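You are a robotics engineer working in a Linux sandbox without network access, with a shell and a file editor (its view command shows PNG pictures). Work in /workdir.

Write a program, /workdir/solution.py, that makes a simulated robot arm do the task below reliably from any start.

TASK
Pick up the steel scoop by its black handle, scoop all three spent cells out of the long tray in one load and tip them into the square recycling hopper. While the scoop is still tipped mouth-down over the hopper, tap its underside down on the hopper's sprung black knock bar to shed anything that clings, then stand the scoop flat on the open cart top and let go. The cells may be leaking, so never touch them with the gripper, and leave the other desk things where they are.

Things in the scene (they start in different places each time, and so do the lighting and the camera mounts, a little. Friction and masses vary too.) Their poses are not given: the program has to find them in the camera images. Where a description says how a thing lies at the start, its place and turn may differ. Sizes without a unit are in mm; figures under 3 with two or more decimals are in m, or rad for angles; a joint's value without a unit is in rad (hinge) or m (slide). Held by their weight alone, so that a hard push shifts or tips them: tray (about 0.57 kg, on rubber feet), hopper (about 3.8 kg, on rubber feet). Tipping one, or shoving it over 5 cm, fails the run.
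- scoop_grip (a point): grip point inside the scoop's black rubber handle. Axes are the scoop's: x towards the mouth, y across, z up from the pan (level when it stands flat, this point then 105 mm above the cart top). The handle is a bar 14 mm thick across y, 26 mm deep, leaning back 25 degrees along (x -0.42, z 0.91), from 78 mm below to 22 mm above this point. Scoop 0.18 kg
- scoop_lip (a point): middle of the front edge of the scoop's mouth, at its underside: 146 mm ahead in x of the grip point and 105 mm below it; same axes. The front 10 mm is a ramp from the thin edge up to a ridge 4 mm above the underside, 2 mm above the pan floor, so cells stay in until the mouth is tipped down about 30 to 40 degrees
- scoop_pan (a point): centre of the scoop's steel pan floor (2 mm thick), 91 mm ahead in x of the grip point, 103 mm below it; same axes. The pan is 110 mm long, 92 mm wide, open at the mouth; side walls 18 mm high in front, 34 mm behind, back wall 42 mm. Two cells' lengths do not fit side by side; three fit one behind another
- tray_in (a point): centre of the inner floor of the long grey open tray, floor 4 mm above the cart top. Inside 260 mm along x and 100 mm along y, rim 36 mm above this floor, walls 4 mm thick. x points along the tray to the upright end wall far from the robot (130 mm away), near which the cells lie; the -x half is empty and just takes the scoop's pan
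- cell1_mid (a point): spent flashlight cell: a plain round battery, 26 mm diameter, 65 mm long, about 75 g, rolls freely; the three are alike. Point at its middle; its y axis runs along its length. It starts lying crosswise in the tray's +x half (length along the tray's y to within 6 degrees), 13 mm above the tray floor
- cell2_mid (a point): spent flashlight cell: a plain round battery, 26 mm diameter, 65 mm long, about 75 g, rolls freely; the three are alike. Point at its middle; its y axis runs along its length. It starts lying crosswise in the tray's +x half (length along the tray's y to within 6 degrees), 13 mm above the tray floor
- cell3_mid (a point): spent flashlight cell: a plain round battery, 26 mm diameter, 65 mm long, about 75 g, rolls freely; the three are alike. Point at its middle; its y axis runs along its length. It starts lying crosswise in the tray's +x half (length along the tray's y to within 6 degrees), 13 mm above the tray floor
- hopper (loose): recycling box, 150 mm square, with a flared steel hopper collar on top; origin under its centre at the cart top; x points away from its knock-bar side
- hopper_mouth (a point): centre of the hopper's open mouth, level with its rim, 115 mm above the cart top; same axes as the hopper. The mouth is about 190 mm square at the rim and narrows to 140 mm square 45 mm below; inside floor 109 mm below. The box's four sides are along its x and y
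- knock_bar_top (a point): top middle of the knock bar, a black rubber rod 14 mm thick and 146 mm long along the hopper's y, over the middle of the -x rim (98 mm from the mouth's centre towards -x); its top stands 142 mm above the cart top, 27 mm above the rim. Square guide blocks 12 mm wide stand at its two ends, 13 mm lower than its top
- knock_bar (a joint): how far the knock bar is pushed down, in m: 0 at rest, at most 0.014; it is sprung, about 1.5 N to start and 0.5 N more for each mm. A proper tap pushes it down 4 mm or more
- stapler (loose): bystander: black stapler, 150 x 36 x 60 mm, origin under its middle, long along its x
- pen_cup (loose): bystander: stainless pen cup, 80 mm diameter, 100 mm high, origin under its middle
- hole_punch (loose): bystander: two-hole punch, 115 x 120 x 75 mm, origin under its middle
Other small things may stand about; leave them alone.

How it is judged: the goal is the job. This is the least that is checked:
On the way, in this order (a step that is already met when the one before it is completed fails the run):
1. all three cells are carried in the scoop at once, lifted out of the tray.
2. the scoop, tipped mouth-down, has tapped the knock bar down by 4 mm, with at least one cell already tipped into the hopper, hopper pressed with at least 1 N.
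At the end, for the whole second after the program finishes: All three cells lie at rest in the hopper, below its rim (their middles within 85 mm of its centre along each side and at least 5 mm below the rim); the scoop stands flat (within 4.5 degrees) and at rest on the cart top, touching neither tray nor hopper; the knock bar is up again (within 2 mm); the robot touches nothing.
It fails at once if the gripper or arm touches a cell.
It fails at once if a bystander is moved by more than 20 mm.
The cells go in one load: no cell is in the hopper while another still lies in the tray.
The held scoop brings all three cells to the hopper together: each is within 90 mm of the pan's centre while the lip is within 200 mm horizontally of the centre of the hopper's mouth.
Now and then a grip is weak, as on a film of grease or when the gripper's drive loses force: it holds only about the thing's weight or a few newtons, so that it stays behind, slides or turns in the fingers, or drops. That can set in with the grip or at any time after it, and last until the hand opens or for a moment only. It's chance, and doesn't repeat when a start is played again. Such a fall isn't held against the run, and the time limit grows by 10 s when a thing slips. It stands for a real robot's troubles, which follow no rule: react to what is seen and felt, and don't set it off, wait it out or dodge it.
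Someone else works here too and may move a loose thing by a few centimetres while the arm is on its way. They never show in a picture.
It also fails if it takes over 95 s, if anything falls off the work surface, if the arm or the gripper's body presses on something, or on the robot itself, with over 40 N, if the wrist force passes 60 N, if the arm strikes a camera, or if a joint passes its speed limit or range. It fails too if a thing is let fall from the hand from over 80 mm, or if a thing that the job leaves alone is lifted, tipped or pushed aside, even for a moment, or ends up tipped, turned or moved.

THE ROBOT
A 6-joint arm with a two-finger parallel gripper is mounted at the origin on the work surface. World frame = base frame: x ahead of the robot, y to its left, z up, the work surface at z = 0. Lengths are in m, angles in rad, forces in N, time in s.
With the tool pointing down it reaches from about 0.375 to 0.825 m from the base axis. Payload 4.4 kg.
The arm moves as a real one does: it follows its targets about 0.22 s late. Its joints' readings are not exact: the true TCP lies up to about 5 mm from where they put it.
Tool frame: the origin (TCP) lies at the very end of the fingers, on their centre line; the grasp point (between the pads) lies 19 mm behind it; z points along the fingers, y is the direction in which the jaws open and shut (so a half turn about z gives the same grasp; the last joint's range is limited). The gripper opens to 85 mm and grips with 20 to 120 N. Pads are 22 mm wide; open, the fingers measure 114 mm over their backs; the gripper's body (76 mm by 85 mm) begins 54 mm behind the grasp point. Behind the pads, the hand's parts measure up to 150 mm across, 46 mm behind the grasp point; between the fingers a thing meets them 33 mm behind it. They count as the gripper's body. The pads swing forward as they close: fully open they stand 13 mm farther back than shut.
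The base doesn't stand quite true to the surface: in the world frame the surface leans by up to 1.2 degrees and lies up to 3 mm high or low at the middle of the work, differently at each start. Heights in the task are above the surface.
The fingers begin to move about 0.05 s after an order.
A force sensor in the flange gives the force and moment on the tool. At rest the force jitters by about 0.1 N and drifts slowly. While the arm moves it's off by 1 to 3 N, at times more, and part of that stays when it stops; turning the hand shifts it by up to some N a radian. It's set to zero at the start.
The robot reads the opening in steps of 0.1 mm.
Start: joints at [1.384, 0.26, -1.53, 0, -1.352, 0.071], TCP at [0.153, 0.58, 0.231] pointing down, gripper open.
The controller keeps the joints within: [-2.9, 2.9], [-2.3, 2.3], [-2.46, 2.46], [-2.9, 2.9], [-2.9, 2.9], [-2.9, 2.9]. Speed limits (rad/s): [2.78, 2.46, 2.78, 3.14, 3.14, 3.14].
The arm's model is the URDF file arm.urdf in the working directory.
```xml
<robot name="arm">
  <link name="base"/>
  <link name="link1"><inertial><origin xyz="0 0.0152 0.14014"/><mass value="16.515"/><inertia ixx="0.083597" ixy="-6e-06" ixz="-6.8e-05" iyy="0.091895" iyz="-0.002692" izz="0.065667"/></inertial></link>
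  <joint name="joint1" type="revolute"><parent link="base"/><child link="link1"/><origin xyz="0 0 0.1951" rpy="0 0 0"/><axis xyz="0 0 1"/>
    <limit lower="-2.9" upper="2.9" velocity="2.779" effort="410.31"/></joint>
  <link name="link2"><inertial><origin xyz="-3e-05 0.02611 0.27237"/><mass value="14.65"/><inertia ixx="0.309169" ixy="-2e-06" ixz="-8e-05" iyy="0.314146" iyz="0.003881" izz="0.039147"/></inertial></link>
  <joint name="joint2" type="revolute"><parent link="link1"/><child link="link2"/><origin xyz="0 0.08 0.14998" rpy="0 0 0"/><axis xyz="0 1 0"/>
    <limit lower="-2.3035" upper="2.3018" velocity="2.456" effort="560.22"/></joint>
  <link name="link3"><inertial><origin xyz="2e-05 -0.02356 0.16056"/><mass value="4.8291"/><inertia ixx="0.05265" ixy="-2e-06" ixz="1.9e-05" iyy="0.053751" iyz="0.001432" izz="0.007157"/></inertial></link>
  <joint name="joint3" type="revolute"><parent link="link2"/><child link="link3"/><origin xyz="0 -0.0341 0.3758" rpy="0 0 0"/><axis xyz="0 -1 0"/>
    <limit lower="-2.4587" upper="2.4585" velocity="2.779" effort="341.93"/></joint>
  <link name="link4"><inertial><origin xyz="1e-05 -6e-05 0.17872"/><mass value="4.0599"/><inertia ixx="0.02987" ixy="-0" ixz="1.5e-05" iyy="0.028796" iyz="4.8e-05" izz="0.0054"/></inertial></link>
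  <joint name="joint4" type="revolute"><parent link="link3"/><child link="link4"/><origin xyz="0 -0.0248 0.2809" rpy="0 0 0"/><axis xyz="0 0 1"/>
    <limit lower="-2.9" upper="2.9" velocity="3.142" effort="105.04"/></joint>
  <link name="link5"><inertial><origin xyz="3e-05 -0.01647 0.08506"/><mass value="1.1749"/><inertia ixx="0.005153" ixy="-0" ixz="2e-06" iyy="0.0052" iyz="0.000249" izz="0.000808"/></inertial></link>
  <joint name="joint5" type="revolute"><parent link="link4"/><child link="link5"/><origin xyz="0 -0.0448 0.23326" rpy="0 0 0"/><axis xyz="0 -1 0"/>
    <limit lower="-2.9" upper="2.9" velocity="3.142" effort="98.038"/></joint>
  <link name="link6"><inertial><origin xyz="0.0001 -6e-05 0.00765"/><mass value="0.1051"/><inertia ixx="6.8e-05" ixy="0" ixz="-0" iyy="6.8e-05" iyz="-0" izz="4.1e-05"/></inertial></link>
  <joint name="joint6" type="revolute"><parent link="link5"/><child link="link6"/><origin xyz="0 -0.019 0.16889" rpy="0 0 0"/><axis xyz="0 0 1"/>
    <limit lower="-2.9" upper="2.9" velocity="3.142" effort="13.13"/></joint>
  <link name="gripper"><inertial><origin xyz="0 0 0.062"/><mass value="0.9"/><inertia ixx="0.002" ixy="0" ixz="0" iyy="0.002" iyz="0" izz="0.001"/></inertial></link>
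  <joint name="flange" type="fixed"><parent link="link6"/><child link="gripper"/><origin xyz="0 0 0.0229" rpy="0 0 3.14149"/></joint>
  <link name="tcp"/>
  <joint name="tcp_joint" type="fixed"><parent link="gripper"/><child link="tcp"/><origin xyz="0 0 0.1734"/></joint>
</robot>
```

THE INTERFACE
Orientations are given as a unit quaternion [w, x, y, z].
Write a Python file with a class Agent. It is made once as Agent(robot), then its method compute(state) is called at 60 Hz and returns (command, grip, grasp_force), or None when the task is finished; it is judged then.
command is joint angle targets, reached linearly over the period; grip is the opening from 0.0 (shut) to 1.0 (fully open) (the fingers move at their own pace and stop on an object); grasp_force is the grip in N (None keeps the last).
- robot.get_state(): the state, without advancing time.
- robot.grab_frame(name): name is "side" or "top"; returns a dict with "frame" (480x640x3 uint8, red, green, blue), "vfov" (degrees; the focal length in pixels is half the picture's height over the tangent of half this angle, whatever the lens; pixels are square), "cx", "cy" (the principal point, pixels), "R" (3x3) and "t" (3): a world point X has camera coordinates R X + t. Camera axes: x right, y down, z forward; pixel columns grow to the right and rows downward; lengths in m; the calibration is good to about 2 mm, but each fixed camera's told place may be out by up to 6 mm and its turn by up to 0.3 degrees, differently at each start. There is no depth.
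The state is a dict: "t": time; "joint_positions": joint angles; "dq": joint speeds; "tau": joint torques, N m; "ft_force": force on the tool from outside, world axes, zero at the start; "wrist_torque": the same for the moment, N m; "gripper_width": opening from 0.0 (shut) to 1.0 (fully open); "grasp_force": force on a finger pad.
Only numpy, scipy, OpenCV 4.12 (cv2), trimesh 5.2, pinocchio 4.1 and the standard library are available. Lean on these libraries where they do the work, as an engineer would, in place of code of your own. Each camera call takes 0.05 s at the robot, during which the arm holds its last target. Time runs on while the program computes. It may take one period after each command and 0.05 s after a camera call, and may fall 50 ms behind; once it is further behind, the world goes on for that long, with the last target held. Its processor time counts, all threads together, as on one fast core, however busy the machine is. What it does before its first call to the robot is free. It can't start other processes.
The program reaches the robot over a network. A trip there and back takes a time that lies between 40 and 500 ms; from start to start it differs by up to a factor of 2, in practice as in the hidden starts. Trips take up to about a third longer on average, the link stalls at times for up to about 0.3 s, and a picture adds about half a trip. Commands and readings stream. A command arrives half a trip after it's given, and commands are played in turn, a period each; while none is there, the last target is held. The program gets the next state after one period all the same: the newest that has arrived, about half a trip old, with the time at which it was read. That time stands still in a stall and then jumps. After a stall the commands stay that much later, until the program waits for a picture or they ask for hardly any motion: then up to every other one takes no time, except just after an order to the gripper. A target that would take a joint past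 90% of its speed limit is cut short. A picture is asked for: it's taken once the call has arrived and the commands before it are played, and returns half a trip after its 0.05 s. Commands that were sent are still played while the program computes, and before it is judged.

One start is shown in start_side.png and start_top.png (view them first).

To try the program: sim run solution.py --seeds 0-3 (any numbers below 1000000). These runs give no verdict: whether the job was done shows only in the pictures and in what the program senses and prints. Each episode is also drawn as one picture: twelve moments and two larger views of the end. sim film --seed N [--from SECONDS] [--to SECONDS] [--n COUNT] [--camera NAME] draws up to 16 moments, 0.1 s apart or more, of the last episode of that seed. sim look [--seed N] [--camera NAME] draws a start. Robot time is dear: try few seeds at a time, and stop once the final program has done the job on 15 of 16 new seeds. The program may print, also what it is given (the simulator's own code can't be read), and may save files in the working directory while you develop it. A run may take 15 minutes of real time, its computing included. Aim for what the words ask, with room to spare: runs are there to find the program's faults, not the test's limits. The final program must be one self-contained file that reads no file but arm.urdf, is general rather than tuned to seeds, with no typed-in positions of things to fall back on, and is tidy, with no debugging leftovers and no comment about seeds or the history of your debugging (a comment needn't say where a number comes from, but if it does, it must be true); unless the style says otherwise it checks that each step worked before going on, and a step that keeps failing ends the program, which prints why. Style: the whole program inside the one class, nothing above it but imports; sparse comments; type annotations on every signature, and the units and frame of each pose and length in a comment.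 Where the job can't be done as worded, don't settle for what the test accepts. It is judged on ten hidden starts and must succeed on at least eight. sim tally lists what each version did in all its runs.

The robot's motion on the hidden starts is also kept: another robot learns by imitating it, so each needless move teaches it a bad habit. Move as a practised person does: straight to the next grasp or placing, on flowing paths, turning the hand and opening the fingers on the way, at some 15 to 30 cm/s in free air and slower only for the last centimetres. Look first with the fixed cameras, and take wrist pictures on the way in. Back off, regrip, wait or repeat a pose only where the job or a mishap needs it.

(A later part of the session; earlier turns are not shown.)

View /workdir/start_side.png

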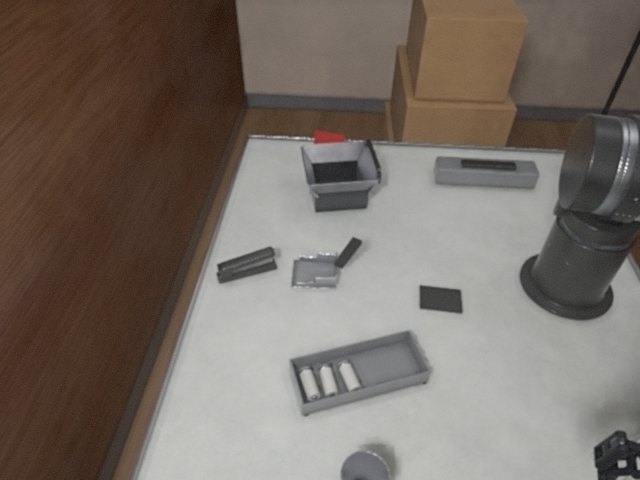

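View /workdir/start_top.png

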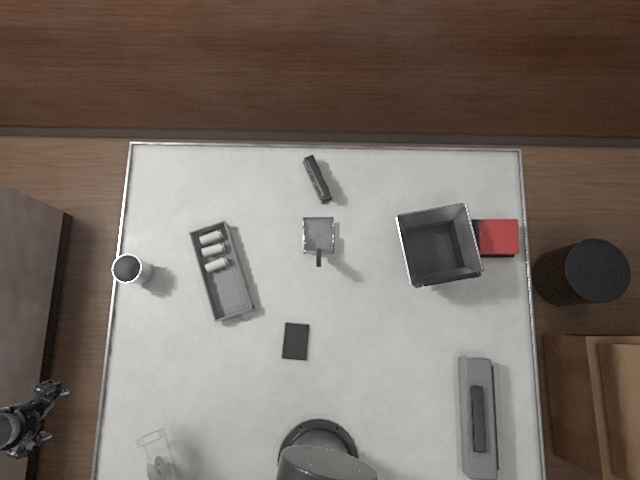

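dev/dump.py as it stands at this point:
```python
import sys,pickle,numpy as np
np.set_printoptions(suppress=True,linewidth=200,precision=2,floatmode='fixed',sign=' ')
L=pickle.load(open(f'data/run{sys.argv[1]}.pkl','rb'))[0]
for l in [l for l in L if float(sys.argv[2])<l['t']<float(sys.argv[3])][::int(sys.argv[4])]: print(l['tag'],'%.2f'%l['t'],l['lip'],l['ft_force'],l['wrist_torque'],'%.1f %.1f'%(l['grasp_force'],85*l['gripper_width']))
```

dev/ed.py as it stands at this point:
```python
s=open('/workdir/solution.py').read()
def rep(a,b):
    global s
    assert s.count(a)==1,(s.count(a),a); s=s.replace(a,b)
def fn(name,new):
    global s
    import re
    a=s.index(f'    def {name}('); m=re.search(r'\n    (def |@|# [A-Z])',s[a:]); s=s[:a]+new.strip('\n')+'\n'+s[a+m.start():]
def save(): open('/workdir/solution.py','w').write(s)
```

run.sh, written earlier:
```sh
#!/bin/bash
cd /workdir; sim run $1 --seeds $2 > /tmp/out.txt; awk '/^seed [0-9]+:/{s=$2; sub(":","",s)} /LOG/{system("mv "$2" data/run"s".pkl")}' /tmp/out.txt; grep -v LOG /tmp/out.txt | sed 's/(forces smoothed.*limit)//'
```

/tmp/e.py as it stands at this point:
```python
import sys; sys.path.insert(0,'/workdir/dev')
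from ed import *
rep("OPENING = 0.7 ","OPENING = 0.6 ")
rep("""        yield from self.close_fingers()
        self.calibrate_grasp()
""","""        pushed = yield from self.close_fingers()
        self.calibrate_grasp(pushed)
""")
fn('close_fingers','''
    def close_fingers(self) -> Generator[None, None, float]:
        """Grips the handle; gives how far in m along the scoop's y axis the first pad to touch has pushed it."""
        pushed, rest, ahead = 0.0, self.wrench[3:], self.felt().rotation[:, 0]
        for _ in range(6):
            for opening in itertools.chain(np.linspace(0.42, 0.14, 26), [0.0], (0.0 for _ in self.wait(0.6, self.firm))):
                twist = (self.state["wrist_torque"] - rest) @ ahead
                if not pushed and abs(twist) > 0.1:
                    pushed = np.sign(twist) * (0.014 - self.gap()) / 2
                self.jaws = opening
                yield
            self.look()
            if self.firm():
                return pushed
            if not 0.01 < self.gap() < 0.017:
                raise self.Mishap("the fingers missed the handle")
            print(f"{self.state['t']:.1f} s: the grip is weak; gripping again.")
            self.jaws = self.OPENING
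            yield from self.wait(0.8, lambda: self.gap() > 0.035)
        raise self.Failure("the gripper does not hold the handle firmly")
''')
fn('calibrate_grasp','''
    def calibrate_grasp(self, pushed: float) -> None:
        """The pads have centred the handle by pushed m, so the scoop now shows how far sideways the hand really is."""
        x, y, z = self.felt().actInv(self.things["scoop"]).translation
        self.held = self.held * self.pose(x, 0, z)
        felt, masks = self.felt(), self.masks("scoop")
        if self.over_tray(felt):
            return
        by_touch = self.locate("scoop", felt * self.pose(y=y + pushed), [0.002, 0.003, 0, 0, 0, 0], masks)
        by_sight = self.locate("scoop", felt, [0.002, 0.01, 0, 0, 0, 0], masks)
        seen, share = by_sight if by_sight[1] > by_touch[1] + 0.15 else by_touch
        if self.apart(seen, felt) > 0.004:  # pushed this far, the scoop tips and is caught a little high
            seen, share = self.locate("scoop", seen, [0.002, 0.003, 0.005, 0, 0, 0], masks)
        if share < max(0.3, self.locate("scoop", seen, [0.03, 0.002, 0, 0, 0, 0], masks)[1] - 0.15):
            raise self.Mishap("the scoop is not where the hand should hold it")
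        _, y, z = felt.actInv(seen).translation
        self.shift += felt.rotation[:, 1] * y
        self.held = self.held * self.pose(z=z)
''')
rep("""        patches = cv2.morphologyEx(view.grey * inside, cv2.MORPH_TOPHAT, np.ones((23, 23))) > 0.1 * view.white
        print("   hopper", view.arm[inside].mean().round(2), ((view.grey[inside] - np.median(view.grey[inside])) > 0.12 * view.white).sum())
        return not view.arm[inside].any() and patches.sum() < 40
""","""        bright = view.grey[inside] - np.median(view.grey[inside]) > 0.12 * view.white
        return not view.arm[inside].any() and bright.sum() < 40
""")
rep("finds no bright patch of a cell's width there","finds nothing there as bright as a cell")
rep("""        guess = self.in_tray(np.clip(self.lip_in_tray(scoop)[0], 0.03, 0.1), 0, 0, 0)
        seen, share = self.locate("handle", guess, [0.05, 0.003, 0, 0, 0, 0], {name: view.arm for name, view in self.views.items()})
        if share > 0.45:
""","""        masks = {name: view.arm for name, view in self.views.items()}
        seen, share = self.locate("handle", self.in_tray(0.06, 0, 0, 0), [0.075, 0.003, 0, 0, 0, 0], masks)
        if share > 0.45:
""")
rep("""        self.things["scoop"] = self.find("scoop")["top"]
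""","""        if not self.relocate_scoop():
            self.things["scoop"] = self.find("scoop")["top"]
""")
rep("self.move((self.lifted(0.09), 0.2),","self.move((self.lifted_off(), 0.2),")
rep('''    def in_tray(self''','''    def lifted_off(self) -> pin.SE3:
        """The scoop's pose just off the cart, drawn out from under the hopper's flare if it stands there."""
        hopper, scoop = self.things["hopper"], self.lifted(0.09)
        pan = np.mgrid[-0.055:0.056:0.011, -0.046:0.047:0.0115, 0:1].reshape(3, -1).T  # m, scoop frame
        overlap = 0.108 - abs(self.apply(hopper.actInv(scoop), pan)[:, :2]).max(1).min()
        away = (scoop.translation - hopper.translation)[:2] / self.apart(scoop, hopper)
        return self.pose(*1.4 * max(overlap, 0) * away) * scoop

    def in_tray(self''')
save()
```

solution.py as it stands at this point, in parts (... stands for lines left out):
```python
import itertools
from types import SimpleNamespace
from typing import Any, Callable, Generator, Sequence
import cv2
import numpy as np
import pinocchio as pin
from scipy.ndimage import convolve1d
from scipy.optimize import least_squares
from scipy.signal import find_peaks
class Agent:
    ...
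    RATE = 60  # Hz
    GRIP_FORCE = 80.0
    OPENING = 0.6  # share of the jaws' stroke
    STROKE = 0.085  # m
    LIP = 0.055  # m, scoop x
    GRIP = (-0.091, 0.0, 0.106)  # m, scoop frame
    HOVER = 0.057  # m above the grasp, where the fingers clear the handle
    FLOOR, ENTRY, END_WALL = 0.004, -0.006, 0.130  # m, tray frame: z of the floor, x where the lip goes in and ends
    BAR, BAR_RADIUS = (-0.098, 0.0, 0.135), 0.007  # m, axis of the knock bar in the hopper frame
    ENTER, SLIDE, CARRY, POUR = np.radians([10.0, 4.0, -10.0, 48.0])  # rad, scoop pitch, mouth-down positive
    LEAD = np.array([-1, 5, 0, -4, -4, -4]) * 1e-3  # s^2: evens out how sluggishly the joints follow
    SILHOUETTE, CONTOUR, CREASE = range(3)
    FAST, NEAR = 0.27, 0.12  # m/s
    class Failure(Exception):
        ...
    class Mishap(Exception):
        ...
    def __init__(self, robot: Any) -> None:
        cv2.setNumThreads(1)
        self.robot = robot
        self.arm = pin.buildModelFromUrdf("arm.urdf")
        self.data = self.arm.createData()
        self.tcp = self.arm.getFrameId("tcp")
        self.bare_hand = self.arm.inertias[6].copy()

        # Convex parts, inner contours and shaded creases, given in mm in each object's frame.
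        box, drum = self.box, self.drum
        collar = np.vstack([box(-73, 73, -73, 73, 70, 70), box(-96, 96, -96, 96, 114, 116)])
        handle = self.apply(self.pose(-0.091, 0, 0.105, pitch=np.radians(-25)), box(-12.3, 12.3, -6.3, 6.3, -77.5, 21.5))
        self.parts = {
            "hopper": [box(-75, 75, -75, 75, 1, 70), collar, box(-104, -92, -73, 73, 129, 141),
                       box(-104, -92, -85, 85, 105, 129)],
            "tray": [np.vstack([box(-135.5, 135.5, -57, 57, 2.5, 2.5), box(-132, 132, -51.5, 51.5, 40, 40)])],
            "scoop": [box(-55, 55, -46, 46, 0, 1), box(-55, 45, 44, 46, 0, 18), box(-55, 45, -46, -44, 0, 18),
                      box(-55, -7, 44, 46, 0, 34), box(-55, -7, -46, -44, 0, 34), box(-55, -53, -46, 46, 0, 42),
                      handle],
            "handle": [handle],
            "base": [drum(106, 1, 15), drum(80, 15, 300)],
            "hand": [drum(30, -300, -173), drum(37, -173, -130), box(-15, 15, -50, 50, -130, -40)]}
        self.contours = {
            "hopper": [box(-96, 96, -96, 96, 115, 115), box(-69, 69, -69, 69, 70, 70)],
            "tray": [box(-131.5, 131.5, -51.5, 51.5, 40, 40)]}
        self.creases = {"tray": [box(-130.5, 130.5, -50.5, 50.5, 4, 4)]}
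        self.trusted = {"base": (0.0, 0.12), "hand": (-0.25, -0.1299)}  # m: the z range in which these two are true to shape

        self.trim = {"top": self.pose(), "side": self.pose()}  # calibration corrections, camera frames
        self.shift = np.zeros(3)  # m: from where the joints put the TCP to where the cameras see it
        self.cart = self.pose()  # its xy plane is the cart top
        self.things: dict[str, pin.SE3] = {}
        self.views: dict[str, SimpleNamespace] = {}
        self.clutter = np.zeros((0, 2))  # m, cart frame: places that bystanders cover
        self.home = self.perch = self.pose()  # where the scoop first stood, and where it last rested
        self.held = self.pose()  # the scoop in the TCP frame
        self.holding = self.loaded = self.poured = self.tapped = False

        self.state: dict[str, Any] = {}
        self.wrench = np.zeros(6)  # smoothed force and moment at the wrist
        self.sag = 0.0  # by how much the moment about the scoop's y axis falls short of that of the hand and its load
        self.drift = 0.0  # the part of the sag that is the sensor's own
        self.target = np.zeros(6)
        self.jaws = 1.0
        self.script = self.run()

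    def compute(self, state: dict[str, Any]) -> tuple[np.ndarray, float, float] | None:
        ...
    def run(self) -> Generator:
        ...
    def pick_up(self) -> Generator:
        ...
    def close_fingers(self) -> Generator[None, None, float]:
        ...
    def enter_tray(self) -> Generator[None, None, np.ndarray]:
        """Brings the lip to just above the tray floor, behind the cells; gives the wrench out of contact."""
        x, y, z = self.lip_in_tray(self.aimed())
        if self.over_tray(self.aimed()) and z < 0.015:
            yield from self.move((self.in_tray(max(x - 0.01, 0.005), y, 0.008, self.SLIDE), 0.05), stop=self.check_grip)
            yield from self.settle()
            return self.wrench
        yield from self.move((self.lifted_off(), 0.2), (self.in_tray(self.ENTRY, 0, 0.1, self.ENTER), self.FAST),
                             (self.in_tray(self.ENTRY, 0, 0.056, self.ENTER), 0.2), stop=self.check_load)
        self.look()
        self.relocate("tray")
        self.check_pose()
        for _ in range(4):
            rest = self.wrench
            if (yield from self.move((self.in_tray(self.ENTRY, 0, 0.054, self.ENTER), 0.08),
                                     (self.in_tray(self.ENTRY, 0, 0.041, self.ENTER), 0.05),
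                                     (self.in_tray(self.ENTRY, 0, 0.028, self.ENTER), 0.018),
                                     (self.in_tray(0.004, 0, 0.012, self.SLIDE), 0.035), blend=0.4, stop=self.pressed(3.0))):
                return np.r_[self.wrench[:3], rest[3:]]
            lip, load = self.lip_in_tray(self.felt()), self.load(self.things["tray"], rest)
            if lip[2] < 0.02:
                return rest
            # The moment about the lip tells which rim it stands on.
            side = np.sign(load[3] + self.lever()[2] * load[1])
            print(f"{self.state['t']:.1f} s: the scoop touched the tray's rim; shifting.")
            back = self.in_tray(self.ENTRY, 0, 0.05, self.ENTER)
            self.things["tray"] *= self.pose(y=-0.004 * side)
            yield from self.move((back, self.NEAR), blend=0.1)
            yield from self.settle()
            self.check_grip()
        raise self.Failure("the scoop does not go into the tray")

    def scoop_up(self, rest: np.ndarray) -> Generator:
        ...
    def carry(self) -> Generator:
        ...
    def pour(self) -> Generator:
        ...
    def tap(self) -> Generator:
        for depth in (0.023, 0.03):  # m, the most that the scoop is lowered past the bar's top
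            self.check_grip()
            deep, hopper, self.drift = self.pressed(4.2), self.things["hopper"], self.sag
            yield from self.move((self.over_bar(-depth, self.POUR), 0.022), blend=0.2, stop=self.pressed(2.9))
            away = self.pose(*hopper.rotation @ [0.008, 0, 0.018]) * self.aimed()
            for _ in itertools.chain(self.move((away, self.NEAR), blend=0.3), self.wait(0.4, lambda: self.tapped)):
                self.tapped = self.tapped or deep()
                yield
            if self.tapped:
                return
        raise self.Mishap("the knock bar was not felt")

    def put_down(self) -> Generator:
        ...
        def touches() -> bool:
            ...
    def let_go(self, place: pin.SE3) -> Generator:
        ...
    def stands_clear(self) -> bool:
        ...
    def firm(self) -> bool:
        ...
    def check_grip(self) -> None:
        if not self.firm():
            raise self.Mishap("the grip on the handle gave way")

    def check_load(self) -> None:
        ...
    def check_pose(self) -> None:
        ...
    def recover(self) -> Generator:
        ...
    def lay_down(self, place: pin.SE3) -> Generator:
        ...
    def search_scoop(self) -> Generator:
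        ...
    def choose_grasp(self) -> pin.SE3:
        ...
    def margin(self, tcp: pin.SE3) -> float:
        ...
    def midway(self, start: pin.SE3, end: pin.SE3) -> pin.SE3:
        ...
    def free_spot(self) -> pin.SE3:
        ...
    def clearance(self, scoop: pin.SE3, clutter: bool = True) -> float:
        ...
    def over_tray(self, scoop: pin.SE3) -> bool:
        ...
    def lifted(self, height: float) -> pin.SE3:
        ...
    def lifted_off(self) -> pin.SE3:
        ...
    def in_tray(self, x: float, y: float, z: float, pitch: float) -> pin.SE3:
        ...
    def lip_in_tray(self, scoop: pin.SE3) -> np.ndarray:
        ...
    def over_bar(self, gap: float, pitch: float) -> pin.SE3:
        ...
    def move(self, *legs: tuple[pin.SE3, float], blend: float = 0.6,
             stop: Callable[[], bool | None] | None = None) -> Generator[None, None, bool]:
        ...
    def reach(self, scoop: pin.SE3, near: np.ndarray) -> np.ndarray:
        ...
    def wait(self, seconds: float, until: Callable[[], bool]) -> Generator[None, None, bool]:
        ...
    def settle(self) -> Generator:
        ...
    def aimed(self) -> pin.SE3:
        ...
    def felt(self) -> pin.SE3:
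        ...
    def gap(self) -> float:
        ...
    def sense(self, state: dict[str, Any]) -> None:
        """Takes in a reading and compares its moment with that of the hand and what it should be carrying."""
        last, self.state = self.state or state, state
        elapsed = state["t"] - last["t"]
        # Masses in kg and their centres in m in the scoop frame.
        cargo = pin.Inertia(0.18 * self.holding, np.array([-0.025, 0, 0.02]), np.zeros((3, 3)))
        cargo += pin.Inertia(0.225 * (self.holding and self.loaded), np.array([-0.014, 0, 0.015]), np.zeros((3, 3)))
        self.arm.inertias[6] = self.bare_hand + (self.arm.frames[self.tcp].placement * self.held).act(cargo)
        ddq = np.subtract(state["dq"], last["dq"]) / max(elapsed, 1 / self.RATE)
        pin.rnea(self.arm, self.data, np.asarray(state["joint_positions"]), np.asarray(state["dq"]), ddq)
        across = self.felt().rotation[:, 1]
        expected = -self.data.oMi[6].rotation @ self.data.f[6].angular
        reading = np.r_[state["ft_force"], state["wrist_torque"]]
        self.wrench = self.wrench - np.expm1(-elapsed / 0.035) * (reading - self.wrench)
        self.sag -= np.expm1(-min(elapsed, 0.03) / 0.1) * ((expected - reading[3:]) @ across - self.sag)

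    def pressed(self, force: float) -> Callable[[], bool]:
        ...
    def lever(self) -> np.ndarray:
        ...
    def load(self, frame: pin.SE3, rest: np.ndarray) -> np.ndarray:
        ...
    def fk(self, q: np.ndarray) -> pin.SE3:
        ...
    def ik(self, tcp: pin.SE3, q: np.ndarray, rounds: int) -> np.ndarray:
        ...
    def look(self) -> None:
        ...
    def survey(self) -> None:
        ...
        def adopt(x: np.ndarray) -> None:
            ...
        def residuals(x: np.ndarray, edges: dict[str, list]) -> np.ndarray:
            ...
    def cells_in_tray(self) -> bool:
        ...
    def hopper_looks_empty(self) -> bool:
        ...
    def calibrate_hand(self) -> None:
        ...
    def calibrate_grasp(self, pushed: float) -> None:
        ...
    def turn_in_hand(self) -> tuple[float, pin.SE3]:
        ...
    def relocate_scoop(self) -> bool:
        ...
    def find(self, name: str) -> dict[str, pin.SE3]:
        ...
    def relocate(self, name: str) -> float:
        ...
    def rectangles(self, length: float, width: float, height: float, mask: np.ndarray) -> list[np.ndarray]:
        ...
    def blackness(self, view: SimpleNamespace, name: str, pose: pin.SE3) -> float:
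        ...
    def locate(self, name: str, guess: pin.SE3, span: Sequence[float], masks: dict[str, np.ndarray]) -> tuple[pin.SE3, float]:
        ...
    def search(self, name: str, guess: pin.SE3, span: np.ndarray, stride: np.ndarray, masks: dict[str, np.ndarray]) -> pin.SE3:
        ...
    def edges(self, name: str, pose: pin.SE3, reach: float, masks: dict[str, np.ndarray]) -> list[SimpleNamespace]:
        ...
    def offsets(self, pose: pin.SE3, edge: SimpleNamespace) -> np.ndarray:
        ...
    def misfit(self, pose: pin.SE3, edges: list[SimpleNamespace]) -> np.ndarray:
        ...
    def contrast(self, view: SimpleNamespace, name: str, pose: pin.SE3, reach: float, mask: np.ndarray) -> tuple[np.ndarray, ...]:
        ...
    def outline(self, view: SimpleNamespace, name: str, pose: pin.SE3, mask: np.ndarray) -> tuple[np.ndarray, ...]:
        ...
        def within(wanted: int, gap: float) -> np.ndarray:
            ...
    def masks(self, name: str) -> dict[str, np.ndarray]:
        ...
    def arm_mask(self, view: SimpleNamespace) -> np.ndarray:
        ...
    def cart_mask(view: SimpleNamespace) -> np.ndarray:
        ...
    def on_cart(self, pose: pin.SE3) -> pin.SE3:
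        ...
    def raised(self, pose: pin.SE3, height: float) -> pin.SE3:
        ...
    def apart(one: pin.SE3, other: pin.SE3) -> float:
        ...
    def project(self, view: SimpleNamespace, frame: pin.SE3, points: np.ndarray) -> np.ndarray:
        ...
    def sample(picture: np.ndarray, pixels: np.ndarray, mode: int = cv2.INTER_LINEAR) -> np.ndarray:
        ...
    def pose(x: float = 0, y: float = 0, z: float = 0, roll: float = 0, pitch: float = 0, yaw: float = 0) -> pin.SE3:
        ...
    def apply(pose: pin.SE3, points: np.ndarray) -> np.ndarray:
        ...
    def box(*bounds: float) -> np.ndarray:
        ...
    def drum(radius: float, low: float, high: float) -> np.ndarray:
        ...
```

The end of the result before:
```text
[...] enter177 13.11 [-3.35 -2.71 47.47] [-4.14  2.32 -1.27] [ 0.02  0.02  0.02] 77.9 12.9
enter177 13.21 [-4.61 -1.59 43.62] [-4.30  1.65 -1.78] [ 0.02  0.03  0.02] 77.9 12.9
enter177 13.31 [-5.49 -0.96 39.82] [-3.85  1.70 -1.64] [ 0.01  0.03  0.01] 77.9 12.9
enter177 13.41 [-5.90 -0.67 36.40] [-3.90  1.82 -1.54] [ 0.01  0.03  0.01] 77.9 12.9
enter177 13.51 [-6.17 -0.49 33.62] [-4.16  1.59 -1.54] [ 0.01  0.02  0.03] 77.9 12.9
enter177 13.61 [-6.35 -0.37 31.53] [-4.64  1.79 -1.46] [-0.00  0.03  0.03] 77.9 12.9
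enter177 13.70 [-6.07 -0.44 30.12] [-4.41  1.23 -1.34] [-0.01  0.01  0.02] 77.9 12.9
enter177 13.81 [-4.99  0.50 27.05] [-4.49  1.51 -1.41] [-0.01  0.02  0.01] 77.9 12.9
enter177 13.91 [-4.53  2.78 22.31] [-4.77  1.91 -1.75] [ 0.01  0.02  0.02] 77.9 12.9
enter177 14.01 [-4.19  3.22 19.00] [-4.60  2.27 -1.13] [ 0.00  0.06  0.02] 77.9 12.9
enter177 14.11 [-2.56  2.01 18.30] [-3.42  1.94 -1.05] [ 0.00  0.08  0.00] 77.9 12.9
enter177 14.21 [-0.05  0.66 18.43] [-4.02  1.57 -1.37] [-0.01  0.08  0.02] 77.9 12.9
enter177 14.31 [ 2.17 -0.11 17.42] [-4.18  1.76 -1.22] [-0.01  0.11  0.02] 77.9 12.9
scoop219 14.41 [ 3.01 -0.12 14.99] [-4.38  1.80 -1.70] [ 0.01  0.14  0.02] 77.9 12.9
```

```bash
cd /workdir; python3 dev/dump.py 23 7.07 7.4 1; python3 - <<'EOF'
import pickle,glob,numpy as np
for f in sorted(glob.glob('data/run*.pkl')):
    L=pickle.load(open(f,'rb'))[0]
    S=[l for l in L if l.get('jaws')==0 and l['tag'][:4] in('ente','scoo','carr','pour','tap2','put_')]
    if S: print(f,'force %.0f..%.0f gap %.1f..%.1f'%(min(l['grasp_force'] for l in S),max(l['grasp_force'] for l in S),85*min(l['gripper_width'] for l in S),85*max(l['gripper_width'] for l in S)),'stalls',[(round(b['t'],1),b['tag'][:5]) for a,b in zip(L,L[1:]) if b['t']-a['t']>.1 and a['tag']==b['tag']])
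EOF
```

```text
enter170 7.28 [  84.53  422.80   21.08] [-0.50 -6.29 -0.52] [-0.08  0.22  0.10] 77.6 12.9
recov322 7.30 [  85.81  423.03   24.16] [-0.77 -6.51 -0.06] [-0.05  0.19  0.12] 58.3 13.0
recov322 7.32 [  87.01  423.22   27.05] [-2.87 -8.62 -2.37] [-0.90  1.51  0.07] 79.1 12.9
recov322 7.33 [  88.09  423.44   29.69] [-1.01 -6.08 -0.60] [ 0.02  0.19  0.15] 77.8 12.9
recov322 7.35 [  89.20  423.68   32.20] [-0.44 -6.94  0.97] [-0.10  0.16  0.10] 77.8 12.9
recov322 7.37 [  90.16  423.93   34.34] [-0.69 -5.97 -0.11] [-0.10  0.32  0.12] 77.8 12.9
recov322 7.38 [  91.01  424.09   36.20] [ 0.09 -5.62  0.64] [-0.09  0.23  0.09] 77.8 12.9
data/run0.pkl force 23..135 gap 12.0..13.6 stalls [(0.8, 'pick_'), (4.3, 'pick_'), (6.5, 'enter'), (9.4, 'enter'), (22.4, 'scoop'), (24.3, 'scoop'), (27.1, 'scoop'), (28.7, 'carry'), (30.3, 'carry'), (32.0, 'carry'), (33.0, 'pour1')]
data/run1.pkl force 78..78 gap 12.9..12.9 stalls [(0.9, 'pick_'), (4.5, 'pick_'), (6.2, 'recov'), (7.9, 'pick_'), (9.7, 'enter'), (12.3, 'enter')]
data/run10.pkl force 78..90 gap 12.7..12.9 stalls [(0.9, 'pick_'), (1.1, 'pick_'), (5.2, 'pick_'), (5.7, 'pick_'), (7.3, 'enter'), (9.8, 'enter'), (13.1, 'scoop'), (20.6, 'pour2'), (26.4, 'put_d')]
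data/run11.pkl force 78..87 gap 12.7..12.9 stalls [(1.0, 'pick_'), (3.9, 'pick_'), (5.1, 'pick_'), (7.1, 'enter'), (10.4, 'enter'), (13.2, 'scoop'), (15.3, 'scoop'), (18.7, 'carry'), (21.6, 'pour2'), (22.4, 'pour2')]
data/run12.pkl force 78..90 gap 12.7..12.9 stalls [(0.9, 'pick_'), (2.9, 'pick_'), (4.9, 'pick_'), (6.6, 'enter'), (9.5, 'recov'), (14.1, 'pick_'), (15.6, 'pick_'), (17.3, 'enter'), (20.6, 'enter'), (31.4, 'pour2'), (31.6, 'pour2'), (32.7, 'pour2'), (36.6, 'put_d')]
data/run13.pkl force 78..87 gap 12.7..14.0 stalls [(0.9, 'pick_'), (4.8, 'pick_'), (6.8, 'enter'), (6.9, 'enter'), (9.6, 'enter'), (13.7, 'scoop'), (18.2, 'carry'), (20.0, 'pour2'), (21.8, 'pour2'), (23.2, 'tap27'), (23.9, 'tap27'), (26.2, 'recov'), (27.1, 'recov')]
data/run15.pkl force 78..89 gap 12.7..14.0 stalls [(0.8, 'pick_'), (4.9, 'pick_'), (6.9, 'enter'), (9.6, 'enter'), (11.1, 'enter'), (19.8, 'pick_'), (21.1, 'pick_'), (22.9, 'enter'), (27.8, 'carry'), (31.1, 'pour2'), (34.8, 'put_d'), (35.3, 'put_d'), (36.5, 'put_d')]
data/run2.pkl force 78..79 gap 12.9..12.9 stalls [(0.8, 'pick_'), (4.7, 'pick_'), (6.7, 'enter'), (9.6, 'enter'), (9.7, 'enter')]
data/run23.pkl force 78..87 gap 12.7..14.0 stalls [(0.9, 'pick_'), (4.5, 'pick_'), (6.6, 'enter'), (7.3, 'enter'), (12.2, 'pick_'), (13.0, 'pick_'), (14.6, 'enter'), (17.6, 'enter'), (29.2, 'pour2'), (37.6, 'recov'), (40.0, 'recov'), (41.1, 'recov'), (41.7, 'recov')]
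data/run3.pkl force 78..78 gap 12.7..12.9 stalls [(0.9, 'pick_'), (4.7, 'pick_'), (6.7, 'enter'), (9.5, 'enter')]
data/run36.pkl force 78..90 gap 12.7..12.9 stalls [(0.8, 'pick_'), (4.6, 'pick_'), (5.4, 'pick_'), (6.7, 'pick_'), (7.7, 'enter'), (10.5, 'enter'), (12.1, 'enter'), (22.0, 'carry'), (22.6, 'pour2')]
data/run37.pkl force 78..88 gap 12.7..12.9 stalls [(0.9, 'pick_'), (5.0, 'pick_'), (6.8, 'enter'), (9.7, 'enter'), (19.5, 'carry'), (20.7, 'pour2')]
data/run38.pkl force 78..88 gap 12.7..12.9 stalls [(0.9, 'pick_'), (4.8, 'pick_'), (6.9, 'enter'), (7.1, 'enter'), (7.6, 'enter'), (7.8, 'enter'), (9.8, 'enter'), (10.2, 'enter'), (17.3, 'carry'), (20.6, 'pour2')]
data/run39.pkl force 78..89 gap 12.7..12.9 stalls [(0.8, 'pick_'), (4.9, 'pick_'), (6.7, 'enter'), (8.3, 'enter'), (10.1, 'enter'), (13.8, 'scoop'), (20.4, 'pour2'), (26.8, 'put_d')]
data/run4.pkl force 78..89 gap 12.7..12.9 stalls [(0.9, 'pick_'), (4.2, 'pick_'), (5.1, 'pick_'), (7.0, 'enter'), (9.5, 'enter'), (16.1, 'scoop'), (23.3, 'pour2')]
data/run5.pkl force 78..88 gap 12.7..12.9 stalls [(1.2, 'pick_'), (4.7, 'pick_'), (6.7, 'enter'), (9.4, 'enter'), (15.4, 'scoop'), (25.9, 'pour2'), (34.1, 'put_d')]
data/run6.pkl force 78..88 gap 12.7..12.9 stalls [(0.9, 'pick_'), (1.2, 'pick_'), (4.9, 'pick_'), (6.7, 'enter'), (9.8, 'enter'), (10.6, 'enter'), (12.4, 'scoop'), (14.8, 'scoop'), (17.2, 'scoop'), (20.4, 'scoop'), (25.5, 'pour2'), (26.1, 'pour2'), (31.0, 'put_d')]
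data/run7.pkl force 78..87 gap 12.7..12.9 stalls [(0.8, 'pick_'), (1.4, 'pick_'), (4.5, 'pick_'), (6.4, 'enter'), (8.8, 'enter'), (11.6, 'scoop'), (19.4, 'pour2')]
data/run8.pkl force 78..90 gap 12.7..12.9 stalls [(0.8, 'pick_'), (2.4, 'pick_'), (4.8, 'pick_'), (6.8, 'pick_'), (8.0, 'enter'), (10.6, 'enter'), (11.2, 'enter'), (17.8, 'carry'), (21.2, 'pour2'), (26.2, 'recov'), (27.0, 'put_d')]
data/run9.pkl force 78..87 gap 12.7..12.9 stalls [(1.0, 'pick_'), (4.9, 'pick_'), (7.0, 'enter'), (9.7, 'enter'), (12.2, 'scoop'), (20.0, 'pour2'), (21.0, 'pour2')]
```

```bash
cd /workdir/dev && cat > /tmp/e.py <<'EOF'
import sys; sys.path.insert(0,'/workdir/dev')
from ed import *
rep("""        pushed, rest, ahead = 0.0, self.wrench[3:], self.felt().rotation[:, 0]
""","""        pushed, usual, ahead = 0.0, self.wrench[3:], self.felt().rotation[:, 0]
""")
rep("""                twist = (self.state["wrist_torque"] - rest) @ ahead
                if not pushed and abs(twist) > 0.1:
                    pushed = np.sign(twist) * (0.014 - self.gap()) / 2
                self.jaws = opening
""","""                jolt = self.state["wrist_torque"] - usual
                if not pushed and self.gap() < 0.034 and abs(jolt @ ahead) > 0.055:
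                    pushed = np.sign(jolt @ ahead) * (0.012 - self.gap()) / 2
                self.jaws, usual = opening, usual + 0.15 * jolt
""")
rep("""        by_touch = self.locate("scoop", felt * self.pose(y=y + pushed), [0.002, 0.003, 0, 0, 0, 0], masks)
        by_sight = self.locate("scoop", felt, [0.002, 0.01, 0, 0, 0, 0], masks)
        seen, share = by_sight if by_sight[1] > by_touch[1] + 0.15 else by_touch
        if self.apart(seen, felt) > 0.004:  # pushed this far, the scoop tips and is caught a little high
            seen, share = self.locate("scoop", seen, [0.002, 0.003, 0.005, 0, 0, 0], masks)
""","""        sightings = [self.locate("scoop", felt, [0.002, 0.01, 0, 0, 0, 0], {camera: masks[camera]})[0] for camera in masks]
        y = np.median([y + pushed] + [felt.actInv(seen).translation[1] for seen in sightings])
        rise = 0.005 * (abs(y) > 0.004)  # pushed this far, the scoop tips and is caught a little high
        seen, share = self.locate("scoop", felt * self.pose(y=y), [0.002, 0.0003, rise, 0, 0, 0], masks)
""")
rep("""        if not self.firm():
            raise self.Mishap("the grip on""","""        if self.lapses > 2:
            raise self.Mishap("the grip on""")
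rep("""        self.target = np.zeros(6)
""","""        self.lapses = 0  # readings in a row without a firm grip
        self.target = np.zeros(6)
""")
rep("""        elapsed = state["t"] - last["t"]
""","""        elapsed = state["t"] - last["t"]
        self.lapses = 0 if self.firm() else self.lapses + (elapsed > 0)
""")
rep("((expected - reading[3:]) @ across - self.sag)","np.clip((expected - reading[3:]) @ across - self.sag, -0.3, 0.3)")
rep("(0.023, 0.03):","(0.028, 0.035):")
rep("self.SLIDE), 0.035), blend=0.4, stop=","self.SLIDE), 0.035), stop=")
save()
EOF
python3 /tmp/e.py; cd ..; cat >> dev/w.py <<'EOF'
    def calibrate_grasp(s,p):
        a=s.shift.copy(); super().calibrate_grasp(p); print('  touch %.1f used %.1f'%(p*1e3,(s.shift-a)@s.felt().rotation[:,1]*1e3))
EOF
dev/run.sh dev/w.py 36;  dev/run.sh dev/w.py 40-43; python3 dev/dump.py 36 9.5 13 6
```

```text
seed 36: ran (30.82 s, 0.75 s of it while the program computed)
  peaks : {'wrist_N': 8.25, 'joint_speed': 0.48}
  printed:
      touch -3.2 used 1.6
      turn -0.7 [ 0.5 -0.   6.8] shift [0.4 1.6 0. ] lean -5.0
      wall at [1.281e+02 1.000e-01 3.100e+00]
      tap peak 6.5 at -6.0 sag -0.042
    22.7 s: the scoop's load does not feel right; recovering.
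      turn 0.3 [4.3 0.  7.5] shift [0.4 1.6 0. ] lean -5.0
    The cells are tipped in, the bar is tapped and the scoop stands on the cart.
       {'sag00': 0.007, 'sag10': 0.044, 'sag01': 0.065}
seed 36 drawn, picture: /workdir/pics/film_82_36.png
1 run
seed 40: ran (38.68 s, 0.83 s of it while the program computed)
  peaks : {'wrist_N': 25.6, 'joint_speed': 0.41}
  printed:
      touch -1.7 used -2.9
      turn 2.8 [-4.3  0.   4.2] shift [-0.3 -3.   0. ] lean -10.0
      wall at [135.    0.7  15.3]
    14.9 s: the scoop's load does not feel right; recovering.
      touch 1.1 used 0.0
      wall at [133.6  -0.3   1. ]
      tap peak 8.3 at -7.2 sag -0.153
    The cells are tipped in, the bar is tapped and the scoop stands on the cart.
       {'sag00': 0.002, 'sag10': 0.172, 'sag01': 0.011}
seed 41: ran (28.72 s, 0.88 s of it while the program computed)
  peaks : {'wrist_N': 8.75, 'joint_speed': 0.55}; upsets: ['scoop was moved 15 mm at 3.5 s']
  printed:
      touch -4.2 used -4.0
      turn -1.0 [ 1.1 -0.   2.2] shift [ 0.2 -4.1  0. ] lean -15.0
      wall at [129.2  -0.4   1.1]
      tap peak 5.1 at -4.7 sag -0.083
    The cells are tipped in, the bar is tapped and the scoop stands on the cart.
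       {'sag00': 0.005, 'sag10': 0.027, 'sag01': 0.005}
seed 42: ran (33.31 s, 0.88 s of it while the program computed)
  peaks : {'wrist_N': 9.26, 'joint_speed': 0.62}
  printed:
      touch -4.7 used -6.3
      turn 1.8 [-2.  -0.  -4.7] shift [-0.8 -6.3 -0.1] lean -10.0
      wall at [ 1.275e+02 -7.000e-01 -1.000e-01]
      tap peak 7.9 at -9.3 sag -0.221
    24.2 s: the scoop's load does not feel right; recovering.
      turn -0.2 [ 6.7 -0.   6. ] shift [-0.8 -6.3 -0.1] lean -10.0
    The cells are tipped in, the bar is tapped and the scoop stands on the cart.
       {'sag00': 0.001, 'sag10': 0.025, 'sag01': 0.065}
seed 43: ran (32.38 s, 0.87 s of it while the program computed)
  peaks : {'wrist_N': 10.24, 'joint_speed': 0.43}
  printed:
      touch -5.6 used -5.0
      turn -1.4 [ 1.  -0.   0.3] shift [-1.8 -5.2 -0. ] lean -15.0
      wall at [128.7  -0.6   2.3]
      tap peak 6.3 at -4.8 sag 0.089
    23.6 s: the scoop's load does not feel right; recovering.
      turn 3.3 [ 3.4 -0.   0.4] shift [-1.8 -5.2 -0. ] lean -15.0
    The cells are tipped in, the bar is tapped and the scoop stands on the cart.
       {'sag00': 0.013, 'sag10': 0.097, 'sag01': 0.067}
seed 40 drawn, picture: /workdir/pics/film_86_40.png
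seed 41 drawn, picture: /workdir/pics/film_86_41.png
seed 42 drawn, picture: /workdir/pics/film_86_42.png
seed 43 drawn, picture: /workdir/pics/film_86_43.png
4 run
enter178 9.52 [-5.36  0.10 57.10] [-4.12  2.32 -1.65] [-0.01 -0.00  0.02] 77.9 12.9
enter178 9.62 [-5.29 -0.11 57.10] [-4.11  2.24 -1.43] [-0.00  0.01  0.01] 77.9 12.9
enter178 9.72 [-5.13 -0.26 56.27] [-3.85  1.91 -1.04] [-0.00  0.01  0.01] 77.9 12.9
enter178 9.82 [-5.66 -0.06 53.33] [-4.36  2.25 -1.28] [-0.00  0.02  0.02] 77.9 12.9
enter178 9.92 [-6.37  0.26 49.50] [-4.76  1.77 -1.77] [ 0.01  0.02  0.02] 77.9 12.9
enter178 10.02 [-6.42  0.30 46.51] [-4.93  1.80 -1.85] [-0.01  0.02  0.03] 77.9 12.9
enter178 10.12 [-5.81  0.05 44.07] [-4.10  1.66 -1.60] [-0.00  0.02  0.02] 77.9 12.9
enter178 10.22 [-5.73  0.04 41.42] [-3.98  1.86 -1.77] [-0.02  0.01  0.02] 77.9 12.9
enter178 10.32 [-5.93  0.16 38.86] [-4.10  2.04 -0.98] [-0.04 -0.11  0.03] 78.0 12.9
enter178 10.42 [-6.10  0.27 36.63] [-4.11  2.93 -1.21] [ 0.33 -0.03  0.14] 77.9 12.9
enter178 10.52 [-6.07  0.27 34.74] [-4.58  3.57 -1.32] [ 0.40 -0.03  0.13] 77.9 12.9
enter178 10.62 [-6.08  0.24 33.05] [-4.30  3.28 -1.27] [ 0.47 -0.04  0.15] 77.9 12.9
enter178 10.71 [-5.99  0.19 31.62] [-4.07  4.56 -0.59] [ 0.60 -0.05  0.17] 78.0 12.9
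enter178 10.81 [-5.88 -0.24 29.71] [-3.69  4.81 -0.46] [ 0.76 -0.08  0.18] 78.1 12.9
enter178 10.92 [-6.21 -1.38 25.93] [-3.70  4.51 -1.09] [ 0.62 -0.06  0.10] 78.0 12.9
enter178 11.02 [-6.68 -1.77 21.45] [-4.74  2.15 -1.13] [ 0.16  0.04  0.07] 77.9 12.9
enter178 11.12 [-5.28 -0.75 18.75] [-4.31  2.42 -1.21] [ 0.02  0.06  0.02] 77.8 12.9
enter178 11.22 [-2.78 -0.62 18.19] [-4.11  2.52 -1.34] [-0.00  0.07  0.01] 77.9 12.9
enter178 11.32 [ 0.19 -0.71 17.97] [-4.38  1.93 -1.48] [ 0.00  0.09  0.03] 77.9 12.9
enter178 11.42 [ 2.34 -0.70 16.69] [-4.75  1.79 -1.42] [ 0.00  0.11  0.03] 77.9 12.9
scoop220 11.52 [ 3.13 -0.40 14.42] [-3.70  1.70 -1.79] [-0.01  0.14  0.04] 77.9 12.9
scoop220 11.62 [ 3.25 -0.04 12.47] [-3.27  1.75 -1.75] [ 0.00  0.15  0.02] 77.9 12.9
scoop220 11.72 [  3.46   0.03  11.69] [-3.92  2.09 -1.99] [ 0.01  0.15  0.02] 77.9 12.9
scoop220 11.82 [ 4.50 -0.21 11.81] [-4.06  2.19 -1.06] [ 0.01  0.13  0.01] 77.9 12.9
scoop220 11.92 [ 5.82 -0.73 12.16] [-3.62  2.25 -1.10] [ 0.01  0.14  0.02] 77.9 12.9
scoop220 11.95 [ 6.15 -0.87 12.08] [-3.93  2.27 -1.41] [ 0.01  0.13  0.03] 77.9 12.9
scoop220 12.11 [ 6.01 -0.68  7.30] [-4.08  2.27 -2.74] [ 0.00  0.18  0.01] 77.9 12.9
scoop220 12.22 [ 8.96 -0.24  4.92] [-4.08  2.44 -2.11] [-0.00  0.14  0.02] 77.9 12.9
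scoop220 12.32 [12.34 -0.07  4.42] [-5.01  1.76 -2.13] [-0.00  0.13  0.02] 77.9 12.9
scoop220 12.42 [ 15.69   0.02   4.75] [-4.90  1.70 -1.50] [ 0.01  0.18  0.03] 77.9 12.9
scoop220 12.52 [ 19.19   0.01   5.20] [-4.17  2.69 -2.14] [ 0.01  0.14  0.02] 77.9 12.9
scoop220 12.61 [22.30 -0.06  5.16] [-4.77  1.63 -1.91] [ 0.01  0.14  0.02] 77.9 12.9
scoop220 12.72 [25.59 -0.07  4.32] [-4.29  2.17 -1.60] [ 0.01  0.13  0.03] 77.9 12.9
scoop220 12.82 [ 28.39   0.02   3.24] [-4.58  1.74  0.16] [-0.04  0.03  0.03] 78.1 12.9
scoop220 12.92 [31.42 -0.03  2.53] [-4.42  2.22  2.06] [-0.12 -0.20  0.00] 78.4 12.9
```

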